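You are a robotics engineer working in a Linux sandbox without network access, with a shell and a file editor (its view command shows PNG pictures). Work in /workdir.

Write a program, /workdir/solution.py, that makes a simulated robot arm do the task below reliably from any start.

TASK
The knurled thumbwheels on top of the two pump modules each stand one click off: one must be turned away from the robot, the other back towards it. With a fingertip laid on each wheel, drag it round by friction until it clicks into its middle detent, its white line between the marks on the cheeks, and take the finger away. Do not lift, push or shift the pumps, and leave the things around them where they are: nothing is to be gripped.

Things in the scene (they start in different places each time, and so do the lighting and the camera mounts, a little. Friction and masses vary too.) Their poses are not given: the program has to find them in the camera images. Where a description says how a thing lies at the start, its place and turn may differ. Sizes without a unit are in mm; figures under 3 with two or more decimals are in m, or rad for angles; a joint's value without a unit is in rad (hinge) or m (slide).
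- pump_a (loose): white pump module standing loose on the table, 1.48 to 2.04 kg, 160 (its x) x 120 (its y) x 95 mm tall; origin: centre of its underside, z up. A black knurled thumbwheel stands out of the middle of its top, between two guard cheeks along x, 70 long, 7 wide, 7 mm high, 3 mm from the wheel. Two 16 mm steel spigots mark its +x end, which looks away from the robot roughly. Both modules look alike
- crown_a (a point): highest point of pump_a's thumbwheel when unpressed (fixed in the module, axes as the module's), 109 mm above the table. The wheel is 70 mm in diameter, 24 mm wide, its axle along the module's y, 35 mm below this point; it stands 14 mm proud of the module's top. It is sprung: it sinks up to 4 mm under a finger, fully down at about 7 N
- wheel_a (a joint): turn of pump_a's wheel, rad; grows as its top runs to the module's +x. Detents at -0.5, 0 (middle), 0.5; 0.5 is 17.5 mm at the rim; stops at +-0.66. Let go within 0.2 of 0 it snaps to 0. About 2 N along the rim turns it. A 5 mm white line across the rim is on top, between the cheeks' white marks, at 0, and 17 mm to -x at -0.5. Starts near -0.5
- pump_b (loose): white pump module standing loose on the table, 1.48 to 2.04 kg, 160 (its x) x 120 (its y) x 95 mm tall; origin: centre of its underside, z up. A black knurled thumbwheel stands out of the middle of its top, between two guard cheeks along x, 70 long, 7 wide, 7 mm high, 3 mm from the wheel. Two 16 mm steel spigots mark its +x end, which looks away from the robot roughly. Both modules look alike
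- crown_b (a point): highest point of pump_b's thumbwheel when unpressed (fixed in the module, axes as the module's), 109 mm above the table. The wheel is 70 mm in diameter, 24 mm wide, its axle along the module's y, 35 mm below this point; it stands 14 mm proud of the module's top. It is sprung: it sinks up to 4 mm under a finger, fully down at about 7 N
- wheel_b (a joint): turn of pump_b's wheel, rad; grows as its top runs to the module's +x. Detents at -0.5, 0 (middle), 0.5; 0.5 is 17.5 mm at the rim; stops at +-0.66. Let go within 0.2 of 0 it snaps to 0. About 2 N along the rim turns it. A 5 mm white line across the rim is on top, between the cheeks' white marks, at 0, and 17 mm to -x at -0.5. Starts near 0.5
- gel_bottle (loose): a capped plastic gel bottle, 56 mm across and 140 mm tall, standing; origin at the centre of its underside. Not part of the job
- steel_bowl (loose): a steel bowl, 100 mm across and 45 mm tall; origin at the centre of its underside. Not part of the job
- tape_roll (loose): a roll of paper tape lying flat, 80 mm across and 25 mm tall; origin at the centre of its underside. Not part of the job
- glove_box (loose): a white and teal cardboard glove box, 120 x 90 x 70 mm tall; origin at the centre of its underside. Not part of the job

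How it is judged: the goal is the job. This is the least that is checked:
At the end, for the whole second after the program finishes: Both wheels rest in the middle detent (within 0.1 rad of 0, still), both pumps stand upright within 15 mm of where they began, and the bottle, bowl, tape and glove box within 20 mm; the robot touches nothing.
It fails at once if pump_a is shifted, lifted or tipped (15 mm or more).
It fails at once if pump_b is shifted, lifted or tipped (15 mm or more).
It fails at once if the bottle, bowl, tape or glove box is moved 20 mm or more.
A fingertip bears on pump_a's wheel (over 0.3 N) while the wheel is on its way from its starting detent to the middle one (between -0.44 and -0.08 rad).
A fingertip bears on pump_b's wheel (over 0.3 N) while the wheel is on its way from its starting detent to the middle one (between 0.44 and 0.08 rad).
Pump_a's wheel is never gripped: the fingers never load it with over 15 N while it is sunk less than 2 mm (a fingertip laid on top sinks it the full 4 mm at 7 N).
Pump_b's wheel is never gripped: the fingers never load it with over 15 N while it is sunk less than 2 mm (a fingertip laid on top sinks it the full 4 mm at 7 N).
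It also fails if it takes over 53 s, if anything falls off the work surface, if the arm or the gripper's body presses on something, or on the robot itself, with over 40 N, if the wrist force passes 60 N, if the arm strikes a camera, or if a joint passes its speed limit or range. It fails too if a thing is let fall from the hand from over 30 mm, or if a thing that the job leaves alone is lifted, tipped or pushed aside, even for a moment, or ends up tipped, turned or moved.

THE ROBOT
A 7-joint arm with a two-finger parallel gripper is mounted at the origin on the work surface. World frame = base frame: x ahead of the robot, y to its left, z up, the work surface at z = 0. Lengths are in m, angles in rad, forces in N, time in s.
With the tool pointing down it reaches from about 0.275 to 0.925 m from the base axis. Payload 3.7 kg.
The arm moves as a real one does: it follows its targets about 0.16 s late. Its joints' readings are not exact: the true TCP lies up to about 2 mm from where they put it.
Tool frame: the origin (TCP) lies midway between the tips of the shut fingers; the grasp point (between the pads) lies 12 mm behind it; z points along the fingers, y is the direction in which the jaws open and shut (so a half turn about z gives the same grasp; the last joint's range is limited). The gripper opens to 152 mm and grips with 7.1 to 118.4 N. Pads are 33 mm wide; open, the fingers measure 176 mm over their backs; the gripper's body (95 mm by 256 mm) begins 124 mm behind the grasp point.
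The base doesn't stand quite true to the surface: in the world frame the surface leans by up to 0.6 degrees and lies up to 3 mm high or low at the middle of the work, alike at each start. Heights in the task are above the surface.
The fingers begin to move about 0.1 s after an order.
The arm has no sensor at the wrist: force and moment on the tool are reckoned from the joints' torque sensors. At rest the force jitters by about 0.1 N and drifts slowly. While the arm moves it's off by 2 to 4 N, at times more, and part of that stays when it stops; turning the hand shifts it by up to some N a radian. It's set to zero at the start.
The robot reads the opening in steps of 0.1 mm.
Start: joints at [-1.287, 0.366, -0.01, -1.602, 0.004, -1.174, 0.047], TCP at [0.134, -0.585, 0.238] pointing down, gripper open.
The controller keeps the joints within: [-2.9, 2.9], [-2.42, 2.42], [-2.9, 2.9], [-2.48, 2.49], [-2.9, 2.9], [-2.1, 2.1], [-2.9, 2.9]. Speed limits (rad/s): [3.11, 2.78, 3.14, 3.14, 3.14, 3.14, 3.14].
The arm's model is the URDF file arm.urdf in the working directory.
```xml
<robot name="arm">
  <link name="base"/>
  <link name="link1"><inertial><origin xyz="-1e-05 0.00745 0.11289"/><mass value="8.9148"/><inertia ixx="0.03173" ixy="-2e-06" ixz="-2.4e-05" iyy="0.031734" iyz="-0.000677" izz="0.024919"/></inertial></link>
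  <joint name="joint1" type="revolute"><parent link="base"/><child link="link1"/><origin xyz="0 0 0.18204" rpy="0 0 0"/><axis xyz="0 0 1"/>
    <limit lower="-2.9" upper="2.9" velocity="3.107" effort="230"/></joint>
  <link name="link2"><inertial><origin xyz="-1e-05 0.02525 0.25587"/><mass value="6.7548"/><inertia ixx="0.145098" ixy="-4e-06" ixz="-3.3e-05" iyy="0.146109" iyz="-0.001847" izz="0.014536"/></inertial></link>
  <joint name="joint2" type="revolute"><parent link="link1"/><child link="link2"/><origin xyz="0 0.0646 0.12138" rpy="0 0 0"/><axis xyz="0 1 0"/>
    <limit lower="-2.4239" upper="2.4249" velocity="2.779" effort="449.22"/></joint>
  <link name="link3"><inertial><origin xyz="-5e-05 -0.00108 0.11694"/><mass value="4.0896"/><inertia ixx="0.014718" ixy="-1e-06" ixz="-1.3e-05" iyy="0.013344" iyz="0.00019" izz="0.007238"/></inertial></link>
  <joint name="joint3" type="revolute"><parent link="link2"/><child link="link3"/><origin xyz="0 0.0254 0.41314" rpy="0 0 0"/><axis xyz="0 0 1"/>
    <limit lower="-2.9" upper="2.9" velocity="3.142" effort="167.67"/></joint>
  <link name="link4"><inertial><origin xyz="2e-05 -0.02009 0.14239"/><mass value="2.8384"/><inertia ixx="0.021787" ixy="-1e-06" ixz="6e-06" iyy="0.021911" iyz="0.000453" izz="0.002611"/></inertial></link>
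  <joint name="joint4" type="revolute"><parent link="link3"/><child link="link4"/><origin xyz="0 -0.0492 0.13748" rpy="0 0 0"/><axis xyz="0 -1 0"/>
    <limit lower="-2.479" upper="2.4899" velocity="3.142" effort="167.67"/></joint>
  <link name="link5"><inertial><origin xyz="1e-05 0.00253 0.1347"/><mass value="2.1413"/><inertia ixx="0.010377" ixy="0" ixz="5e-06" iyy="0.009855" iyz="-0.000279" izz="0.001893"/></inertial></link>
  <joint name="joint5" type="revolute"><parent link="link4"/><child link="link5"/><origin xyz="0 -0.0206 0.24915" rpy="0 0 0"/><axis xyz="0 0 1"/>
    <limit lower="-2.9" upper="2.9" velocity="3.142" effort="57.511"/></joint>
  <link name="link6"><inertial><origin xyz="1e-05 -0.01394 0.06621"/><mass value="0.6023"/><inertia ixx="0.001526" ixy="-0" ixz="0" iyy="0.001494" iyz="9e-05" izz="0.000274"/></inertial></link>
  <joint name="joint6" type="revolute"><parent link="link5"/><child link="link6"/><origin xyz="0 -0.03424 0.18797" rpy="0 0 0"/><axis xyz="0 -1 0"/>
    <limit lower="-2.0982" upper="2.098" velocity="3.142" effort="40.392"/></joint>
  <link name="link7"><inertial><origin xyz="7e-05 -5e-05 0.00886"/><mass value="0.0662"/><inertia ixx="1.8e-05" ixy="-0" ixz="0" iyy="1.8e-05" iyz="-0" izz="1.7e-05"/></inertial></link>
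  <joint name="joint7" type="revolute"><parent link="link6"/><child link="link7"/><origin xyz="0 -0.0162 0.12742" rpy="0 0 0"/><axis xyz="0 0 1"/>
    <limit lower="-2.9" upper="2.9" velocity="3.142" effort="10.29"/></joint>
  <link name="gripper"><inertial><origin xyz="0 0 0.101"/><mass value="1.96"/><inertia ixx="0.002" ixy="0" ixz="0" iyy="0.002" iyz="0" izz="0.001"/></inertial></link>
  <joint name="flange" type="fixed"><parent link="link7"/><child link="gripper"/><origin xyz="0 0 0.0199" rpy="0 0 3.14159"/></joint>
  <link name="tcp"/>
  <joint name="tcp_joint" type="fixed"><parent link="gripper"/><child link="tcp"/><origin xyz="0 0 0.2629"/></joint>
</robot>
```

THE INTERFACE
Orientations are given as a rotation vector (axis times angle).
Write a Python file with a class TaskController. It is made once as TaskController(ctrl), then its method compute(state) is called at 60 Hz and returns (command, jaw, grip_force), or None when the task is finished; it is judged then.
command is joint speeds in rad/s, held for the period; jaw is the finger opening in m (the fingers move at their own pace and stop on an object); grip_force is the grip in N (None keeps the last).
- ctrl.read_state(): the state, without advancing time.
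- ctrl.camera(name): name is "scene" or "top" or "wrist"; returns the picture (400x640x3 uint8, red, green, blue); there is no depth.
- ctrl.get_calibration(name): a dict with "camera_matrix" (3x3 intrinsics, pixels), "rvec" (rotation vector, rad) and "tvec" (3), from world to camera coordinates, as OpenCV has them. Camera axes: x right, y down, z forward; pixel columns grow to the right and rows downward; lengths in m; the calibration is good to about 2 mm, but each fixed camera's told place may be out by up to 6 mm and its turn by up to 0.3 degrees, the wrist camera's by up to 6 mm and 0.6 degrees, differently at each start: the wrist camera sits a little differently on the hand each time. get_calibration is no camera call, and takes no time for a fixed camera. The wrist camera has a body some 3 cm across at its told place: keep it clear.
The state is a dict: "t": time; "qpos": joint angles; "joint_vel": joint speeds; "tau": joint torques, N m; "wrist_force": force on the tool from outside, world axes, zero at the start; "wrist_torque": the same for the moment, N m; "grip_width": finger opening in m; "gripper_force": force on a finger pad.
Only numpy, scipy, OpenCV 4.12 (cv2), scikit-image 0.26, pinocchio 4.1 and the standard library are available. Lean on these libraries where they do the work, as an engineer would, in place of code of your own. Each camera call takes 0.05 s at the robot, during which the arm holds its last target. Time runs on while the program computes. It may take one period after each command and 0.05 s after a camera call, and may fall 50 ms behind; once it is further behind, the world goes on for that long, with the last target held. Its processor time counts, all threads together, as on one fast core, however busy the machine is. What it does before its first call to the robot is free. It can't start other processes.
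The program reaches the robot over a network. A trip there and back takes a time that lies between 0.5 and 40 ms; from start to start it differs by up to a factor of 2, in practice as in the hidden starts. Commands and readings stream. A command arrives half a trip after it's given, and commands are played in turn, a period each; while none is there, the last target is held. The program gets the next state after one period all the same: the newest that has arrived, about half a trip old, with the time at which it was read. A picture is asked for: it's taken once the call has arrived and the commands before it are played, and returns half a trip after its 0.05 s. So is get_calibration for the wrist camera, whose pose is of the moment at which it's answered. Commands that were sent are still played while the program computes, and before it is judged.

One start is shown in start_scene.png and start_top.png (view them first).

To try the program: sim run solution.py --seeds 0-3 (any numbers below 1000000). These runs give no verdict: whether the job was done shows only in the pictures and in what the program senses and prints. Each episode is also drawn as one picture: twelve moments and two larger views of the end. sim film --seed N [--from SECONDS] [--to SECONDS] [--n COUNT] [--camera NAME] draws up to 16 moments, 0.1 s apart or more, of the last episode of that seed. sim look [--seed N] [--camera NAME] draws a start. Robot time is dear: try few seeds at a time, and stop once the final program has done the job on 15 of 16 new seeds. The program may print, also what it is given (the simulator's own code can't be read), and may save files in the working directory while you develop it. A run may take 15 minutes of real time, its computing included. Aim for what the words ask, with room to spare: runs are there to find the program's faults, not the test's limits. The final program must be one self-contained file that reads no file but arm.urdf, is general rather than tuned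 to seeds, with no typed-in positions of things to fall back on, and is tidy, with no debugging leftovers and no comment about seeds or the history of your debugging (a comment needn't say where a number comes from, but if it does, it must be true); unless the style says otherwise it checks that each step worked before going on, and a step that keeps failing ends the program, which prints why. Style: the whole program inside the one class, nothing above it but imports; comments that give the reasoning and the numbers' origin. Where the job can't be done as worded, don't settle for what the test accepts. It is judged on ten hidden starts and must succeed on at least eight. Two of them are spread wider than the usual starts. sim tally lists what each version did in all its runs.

View /workdir/start_scene.png

View /workdir/start_top.png

```bash
cd /workdir; ls -la; sim --help; cat arm.urdf | head -50; nproc; which python python3
```

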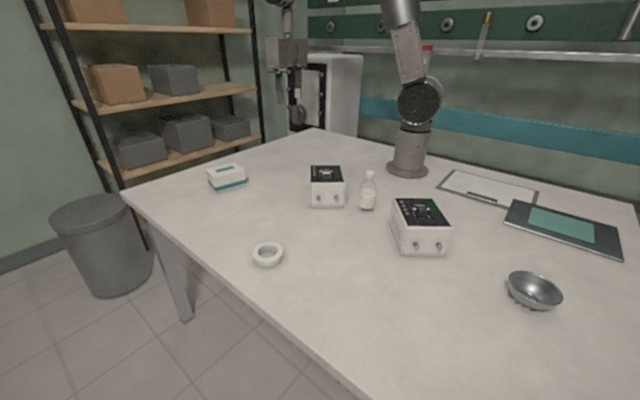

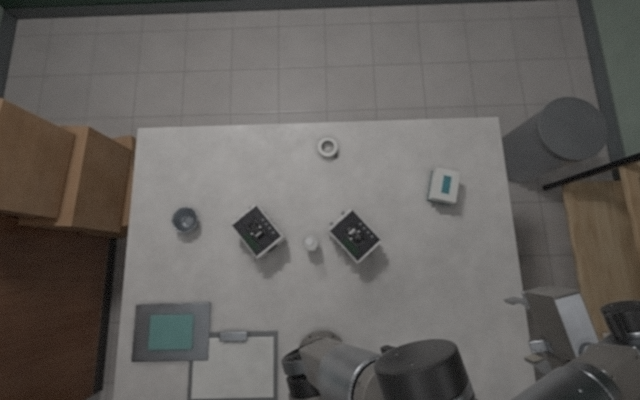

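```text
total 632
drwxr-xr-x  3 agent agent   4096 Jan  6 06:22 .
drwxr-xr-x 23 root  root    4096 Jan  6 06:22 ..
-rw-r--r--  1 agent agent   3485 Jan  1  1970 arm.urdf
drwxr-xr-x  2 agent agent   4096 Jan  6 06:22 pics
-rw-r--r--  1 agent agent 328196 Jan  1  1970 start_scene.png
-rw-r--r--  1 agent agent 295182 Jan  1  1970 start_top.png
usage: sim [-h] {run,look,film,tally} ...

positional arguments:
  {run,look,film,tally}

options:
  -h, --help            show this help message and exit
<robot name="arm">
  <link name="base"/>
  <link name="link1"><inertial><origin xyz="-1e-05 0.00745 0.11289"/><mass value="8.9148"/><inertia ixx="0.03173" ixy="-2e-06" ixz="-2.4e-05" iyy="0.031734" iyz="-0.000677" izz="0.024919"/></inertial></link>
  <joint name="joint1" type="revolute"><parent link="base"/><child link="link1"/><origin xyz="0 0 0.18204" rpy="0 0 0"/><axis xyz="0 0 1"/>
    <limit lower="-2.9" upper="2.9" velocity="3.107" effort="230"/></joint>
  <link name="link2"><inertial><origin xyz="-1e-05 0.02525 0.25587"/><mass value="6.7548"/><inertia ixx="0.145098" ixy="-4e-06" ixz="-3.3e-05" iyy="0.146109" iyz="-0.001847" izz="0.014536"/></inertial></link>
  <joint name="joint2" type="revolute"><parent link="link1"/><child link="link2"/><origin xyz="0 0.0646 0.12138" rpy="0 0 0"/><axis xyz="0 1 0"/>
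    <limit lower="-2.4239" upper="2.4249" velocity="2.779" effort="449.22"/></joint>
  <link name="link3"><inertial><origin xyz="-5e-05 -0.00108 0.11694"/><mass value="4.0896"/><inertia ixx="0.014718" ixy="-1e-06" ixz="-1.3e-05" iyy="0.013344" iyz="0.00019" izz="0.007238"/></inertial></link>
  <joint name="joint3" type="revolute"><parent link="link2"/><child link="link3"/><origin xyz="0 0.0254 0.41314" rpy="0 0 0"/><axis xyz="0 0 1"/>
    <limit lower="-2.9" upper="2.9" velocity="3.142" effort="167.67"/></joint>
  <link name="link4"><inertial><origin xyz="2e-05 -0.02009 0.14239"/><mass value="2.8384"/><inertia ixx="0.021787" ixy="-1e-06" ixz="6e-06" iyy="0.021911" iyz="0.000453" izz="0.002611"/></inertial></link>
  <joint name="joint4" type="revolute"><parent link="link3"/><child link="link4"/><origin xyz="0 -0.0492 0.13748" rpy="0 0 0"/><axis xyz="0 -1 0"/>
    <limit lower="-2.479" upper="2.4899" velocity="3.142" effort="167.67"/></joint>
  <link name="link5"><inertial><origin xyz="1e-05 0.00253 0.1347"/><mass value="2.1413"/><inertia ixx="0.010377" ixy="0" ixz="5e-06" iyy="0.009855" iyz="-0.000279" izz="0.001893"/></inertial></link>
  <joint name="joint5" type="revolute"><parent link="link4"/><child link="link5"/><origin xyz="0 -0.0206 0.24915" rpy="0 0 0"/><axis xyz="0 0 1"/>
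    <limit lower="-2.9" upper="2.9" velocity="3.142" effort="57.511"/></joint>
  <link name="link6"><inertial><origin xyz="1e-05 -0.01394 0.06621"/><mass value="0.6023"/><inertia ixx="0.001526" ixy="-0" ixz="0" iyy="0.001494" iyz="9e-05" izz="0.000274"/></inertial></link>
  <joint name="joint6" type="revolute"><parent link="link5"/><child link="link6"/><origin xyz="0 -0.03424 0.18797" rpy="0 0 0"/><axis xyz="0 -1 0"/>
    <limit lower="-2.0982" upper="2.098" velocity="3.142" effort="40.392"/></joint>
  <link name="link7"><inertial><origin xyz="7e-05 -5e-05 0.00886"/><mass value="0.0662"/><inertia ixx="1.8e-05" ixy="-0" ixz="0" iyy="1.8e-05" iyz="-0" izz="1.7e-05"/></inertial></link>
  <joint name="joint7" type="revolute"><parent link="link6"/><child link="link7"/><origin xyz="0 -0.0162 0.12742" rpy="0 0 0"/><axis xyz="0 0 1"/>
    <limit lower="-2.9" upper="2.9" velocity="3.142" effort="10.29"/></joint>
  <link name="gripper"><inertial><origin xyz="0 0 0.101"/><mass value="1.96"/><inertia ixx="0.002" ixy="0" ixz="0" iyy="0.002" iyz="0" izz="0.001"/></inertial></link>
  <joint name="flange" type="fixed"><parent link="link7"/><child link="gripper"/><origin xyz="0 0 0.0199" rpy="0 0 3.14159"/></joint>
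  <link name="tcp"/>
  <joint name="tcp_joint" type="fixed"><parent link="gripper"/><child link="tcp"/><origin xyz="0 0 0.2629"/></joint>
</robot>4
/bin/python
/bin/python3
```

```bash
cd /workdir; for c in run look film tally; do sim $c --help; done; for s in 1 2 3 4 5 6; do sim look --seed $s --camera top; done; sim look --seed 1 --camera wrist; ls pics; python -c "import cv2, pinocchio, matplotlib"
```

```text
usage: sim run [-h] [--seeds SEEDS] [--film] program

positional arguments:
  program

options:
  -h, --help     show this help message and exit
  --seeds SEEDS
  --film
usage: sim look [-h] [--seed SEED] [--camera CAMERA]

options:
  -h, --help       show this help message and exit
  --seed SEED
  --camera CAMERA
usage: sim film [-h] [--seed SEED] [--from START] [--to STOP] [--n N]
                [--camera CAMERA]

options:
  -h, --help       show this help message and exit
  --seed SEED
  --from START
  --to STOP
  --n N
  --camera CAMERA
usage: sim tally [-h] [program]

positional arguments:
  program

options:
  -h, --help  show this help message and exit
picture: /workdir/pics/look_1.png
picture: /workdir/pics/look_2.png
picture: /workdir/pics/look_3.png
picture: /workdir/pics/look_4.png
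picture: /workdir/pics/look_5.png
picture: /workdir/pics/look_6.png
picture: /workdir/pics/look_7.png
look_1.png
look_2.png
look_3.png
look_4.png
look_5.png
look_6.png
look_7.png
Traceback (most recent call last):
  File "<string>", line 1, in <module>
    import cv2, pinocchio, matplotlib
ModuleNotFoundError: No module named 'matplotlib'
```

```bash
cd /workdir; python -c "
import cv2,numpy as np
ims=[cv2.imread(f'pics/look_{i}.png') for i in range(1,8)]
print([i.shape for i in ims])
cv2.imwrite('m.png',np.vstack([np.hstack(ims[0:2]),np.hstack(ims[2:4]),np.hstack(ims[4:6])]))
"
```

View /workdir/m.png

View /workdir/pics/look_7.png

```text
[(400, 640, 3), (400, 640, 3), (400, 640, 3), (400, 640, 3), (400, 640, 3), (400, 640, 3), (400, 640, 3)]
```

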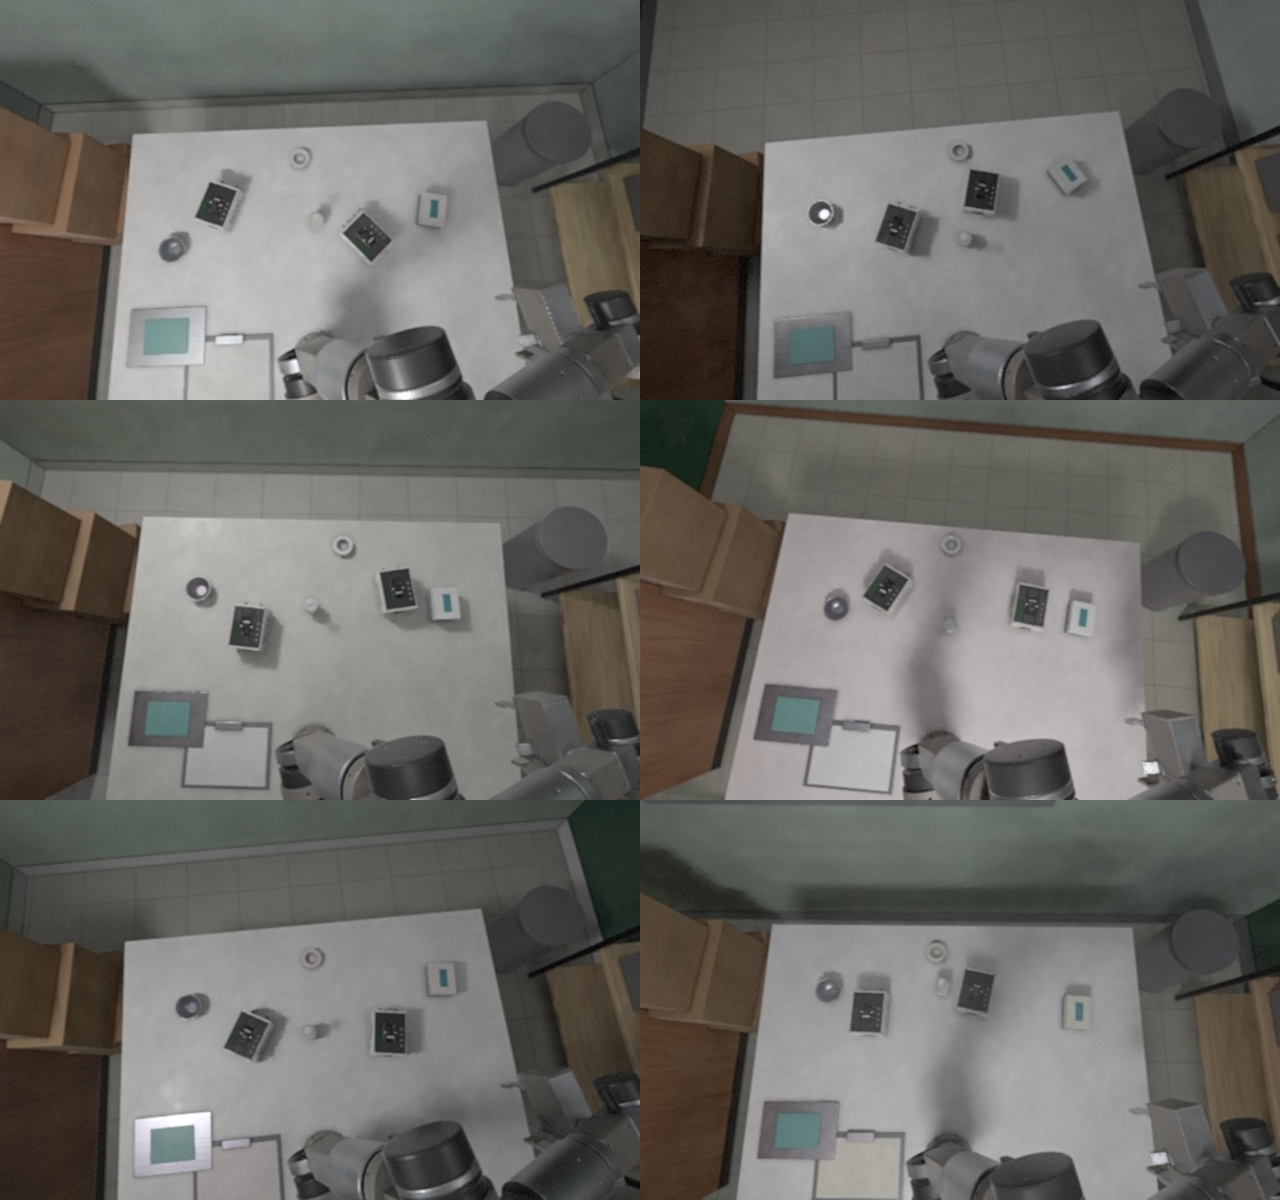

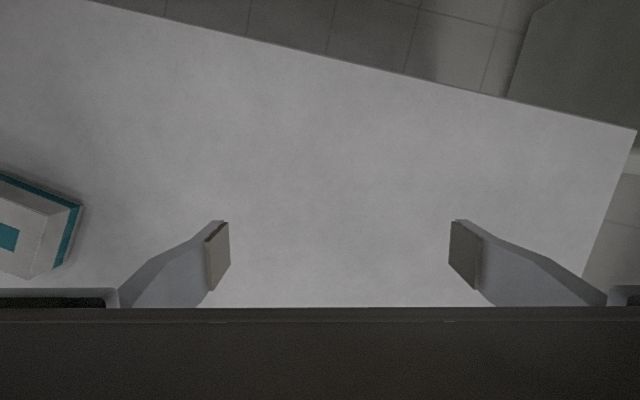

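```bash
cd /workdir; mkdir -p d; cat > probe0.py <<'E'
import numpy as np, pickle, time, cv2, pinocchio as pin
class TaskController:
    def __init__(s, ctrl):
        st=ctrl.read_state(); D={'st':st}
        for n in ('top','scene','wrist'):
            D[n]=(ctrl.camera(n),ctrl.get_calibration(n))
            c=D[n][1]; R=cv2.Rodrigues(np.array(c['rvec'],float))[0]; print(n,c['camera_matrix'],-R.T@np.array(c['tvec']).ravel(),R, c.keys())
        m=pin.buildModelFromUrdf('arm.urdf'); d=m.createData(); pin.framesForwardKinematics(m,d,np.array(st['qpos']))
        T=d.oMf[m.getFrameId('tcp')].homogeneous; print(T)
        C=np.eye(4); C[:3,:3]=R; C[:3,3]=np.ravel(c['tvec']); print(np.linalg.inv(C@T)); print(st)
        pickle.dump(D,open('d/p0_%d.pkl'%int(time.time()*1000),'wb'))
    def compute(s,st): return None
E
sim run probe0.py --seeds 0-1; ls d
```

```text
seed 0: ran (1.51 s)
  peaks (forces smoothed over 0.04 s; joint_speed as a share of its limit): {'wrist_N': 0.05, 'joint_speed': 0.0}
  printed:
    top [[325.52993314   0.         321.88083982]
     [  0.         325.52993314 194.48187367]
     [  0.           0.           1.        ]] [ 0.33637369 -0.05085935  1.2552063 ] [[-0.02457702 -0.99965538 -0.00922402]
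     [-0.97735857  0.02596647 -0.20999041]
     [ 0.21015756  0.00385424 -0.97765993]] dict_keys(['camera_matrix', 'rvec', 'tvec'])
    scene [[276.5942069    0.         314.81652266]
     [  0.         276.5942069  198.2026709 ]
     [  0.           0.           1.        ]] [1.12957404 0.4255364  0.51409647] [[-0.64138258  0.7670971   0.01379947]
     [ 0.38955407  0.34110254 -0.85550961]
     [-0.66096597 -0.54333332 -0.51760302]] dict_keys(['camera_matrix', 'rvec', 'tvec'])
    wrist [[363.88188386   0.         318.61348119]
     [  0.         363.88188386 205.50433806]
     [  0.           0.           1.        ]] [ 0.1680141  -0.65263778  0.48040859] [[-9.74548974e-01 -2.24174528e-01 -2.80522963e-04]
     [-2.19190204e-01  9.52616827e-01  2.10895318e-01]
     [-4.70101274e-02  2.05589303e-01 -9.77508612e-01]] dict_keys(['camera_matrix', 'rvec', 'tvec'])
    [[ 2.23953620e-01 -9.74599762e-01 -2.84029120e-04  1.34310823e-01]
     [-9.74598525e-01 -2.23953789e-01  1.55446287e-03 -5.84233304e-01]
     [-1.57858854e-03 -7.13132268e-05 -9.99998751e-01  2.37771786e-01]
     [ 0.00000000e+00  0.00000000e+00  0.00000000e+00  1.00000000e+00]]
    [[ 2.26835988e-04 -9.77840311e-01 -2.09352036e-01  7.38318478e-02]
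     [ 9.99999952e-01  2.65532951e-04 -1.56735260e-04 -1.75450641e-02]
     [ 2.08851920e-04 -2.09351991e-01  9.77840325e-01 -2.42752408e-01]
     [ 0.00000000e+00  0.00000000e+00  0.00000000e+00  1.00000000e+00]]
    {'t': 0.0, 'qpos': array([-1.28722318,  0.36683947, -0.00995137, -1.60256776,  0.00403028,
           -1.1737782 ,  0.04685289]), 'joint_vel': array([-1.94033929e-03, -7.67049819e-04, -1.85360088e-03,  8.85762639e-04,
            1.14148223e-03,  1.79269672e-03,  3.50613639e-05]), 'tau': array([-2.02934102e-01, -4.94911954e+01, -2.40431460e+00,  2.13779503e+01,
           -1.14473060e+00,  3.34596672e-02,  2.74579790e-02]), 'wrist_force': array([0., 0., 0.]), 'wrist_torque': array([-0.0029029 , -0.0018777 , -0.00436642]), 'gripper_force': 0.0, 'grip_width': 0.152424}
seed 1: ran (1.49 s)
  peaks (forces smoothed over 0.04 s; joint_speed as a share of its limit): {'wrist_N': 0.05, 'joint_speed': 0.0}
  printed:
    top [[325.52993314   0.         321.88083982]
     [  0.         325.52993314 194.48187367]
     [  0.           0.           1.        ]] [ 0.31886537 -0.04043378  1.27633694] [[-0.03905004 -0.99909923 -0.01660777]
     [-0.97526923  0.04172653 -0.21704567]
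     [ 0.21754315  0.00772141 -0.97602016]] dict_keys(['camera_matrix', 'rvec', 'tvec'])
    scene [[276.5942069    0.         314.81652266]
     [  0.         276.5942069  198.2026709 ]
     [  0.           0.           1.        ]] [1.13237165 0.40439053 0.47557394] [[-0.61309185  0.78990887  0.01274182]
     [ 0.38638531  0.31388491 -0.86728464]
     [-0.6890753  -0.5268019  -0.49764947]] dict_keys(['camera_matrix', 'rvec', 'tvec'])
    wrist [[363.88188386   0.         318.61348119]
     [  0.         363.88188386 205.50433806]
     [  0.           0.           1.        ]] [ 0.16801475 -0.65263783  0.48040417] [[-9.74548922e-01 -2.24174752e-01 -2.80475609e-04]
     [-2.19190406e-01  9.52616749e-01  2.10895461e-01]
     [-4.70102518e-02  2.05589422e-01 -9.77508581e-01]] dict_keys(['camera_matrix', 'rvec', 'tvec'])
    [[ 2.24005397e-01 -9.74587862e-01 -2.85474634e-04  1.34310089e-01]
     [-9.74586666e-01 -2.24005569e-01  1.52795363e-03 -5.84244700e-01]
     [-1.55307297e-03 -6.40500878e-05 -9.99998792e-01  2.37741115e-01]
     [ 0.00000000e+00  0.00000000e+00  0.00000000e+00  1.00000000e+00]]
    [[ 1.73941705e-04 -9.77834952e-01 -2.09377117e-01  7.38281847e-02]
     [ 9.99999962e-01  2.15344324e-04 -1.74945134e-04 -1.75432575e-02]
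     [ 2.16155641e-04 -2.09377079e-01  9.77834951e-01 -2.42776889e-01]
     [ 0.00000000e+00  0.00000000e+00  0.00000000e+00  1.00000000e+00]]
    {'t': 0.0, 'qpos': array([-1.28718914,  0.36687066, -0.00999883, -1.60260163,  0.0040399 ,
           -1.17368818,  0.04678563]), 'joint_vel': array([-1.65943993e-03, -5.36660327e-05,  1.81127676e-03,  2.54754945e-03,
            1.38260813e-03,  3.34609767e-04,  5.85394400e-04]), 'tau': array([-1.98937108e-01, -4.94614540e+01, -2.39001681e+00,  2.14133542e+01,
           -1.11823731e+00,  4.48824585e-02,  2.69923082e-02]), 'wrist_force': array([0., 0., 0.]), 'wrist_torque': array([ 0.00430883, -0.00985839,  0.00291671]), 'gripper_force': 0.0, 'grip_width': 0.152424}
2 run
p0_1799216622097.pkl
p0_1799216622647.pkl
```

```bash
cd /workdir; cat > v.py <<'E'
import cv2,numpy as np,pickle,glob
def rect(img,c,z,x0,x1,y0,y1,res):
    K=np.array(c['camera_matrix']);R=cv2.Rodrigues(np.array(c['rvec'],float))[0];t=np.ravel(c['tvec'])
    A=np.array([[0,-res,x1],[-res,0,y1],[0,0,1]])
    H=K@np.column_stack([R[:,0],R[:,1],R[:,2]*z+t])@A
    return cv2.warpPerspective(img,H,(int((y1-y0)/res),int((x1-x0)/res)),flags=cv2.WARP_INVERSE_MAP|cv2.INTER_CUBIC)
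if __name__=='__main__':
    o=[]
    for f in sorted(glob.glob('d/p0*')):
        D=pickle.load(open(f,'rb')); o.append(rect(*D['top'],.095,.2,.9,-.7,.7,.001)[...,::-1])
    cv2.imwrite('m.png',np.vstack(o))
E
python v.py
```

View /workdir/m.png

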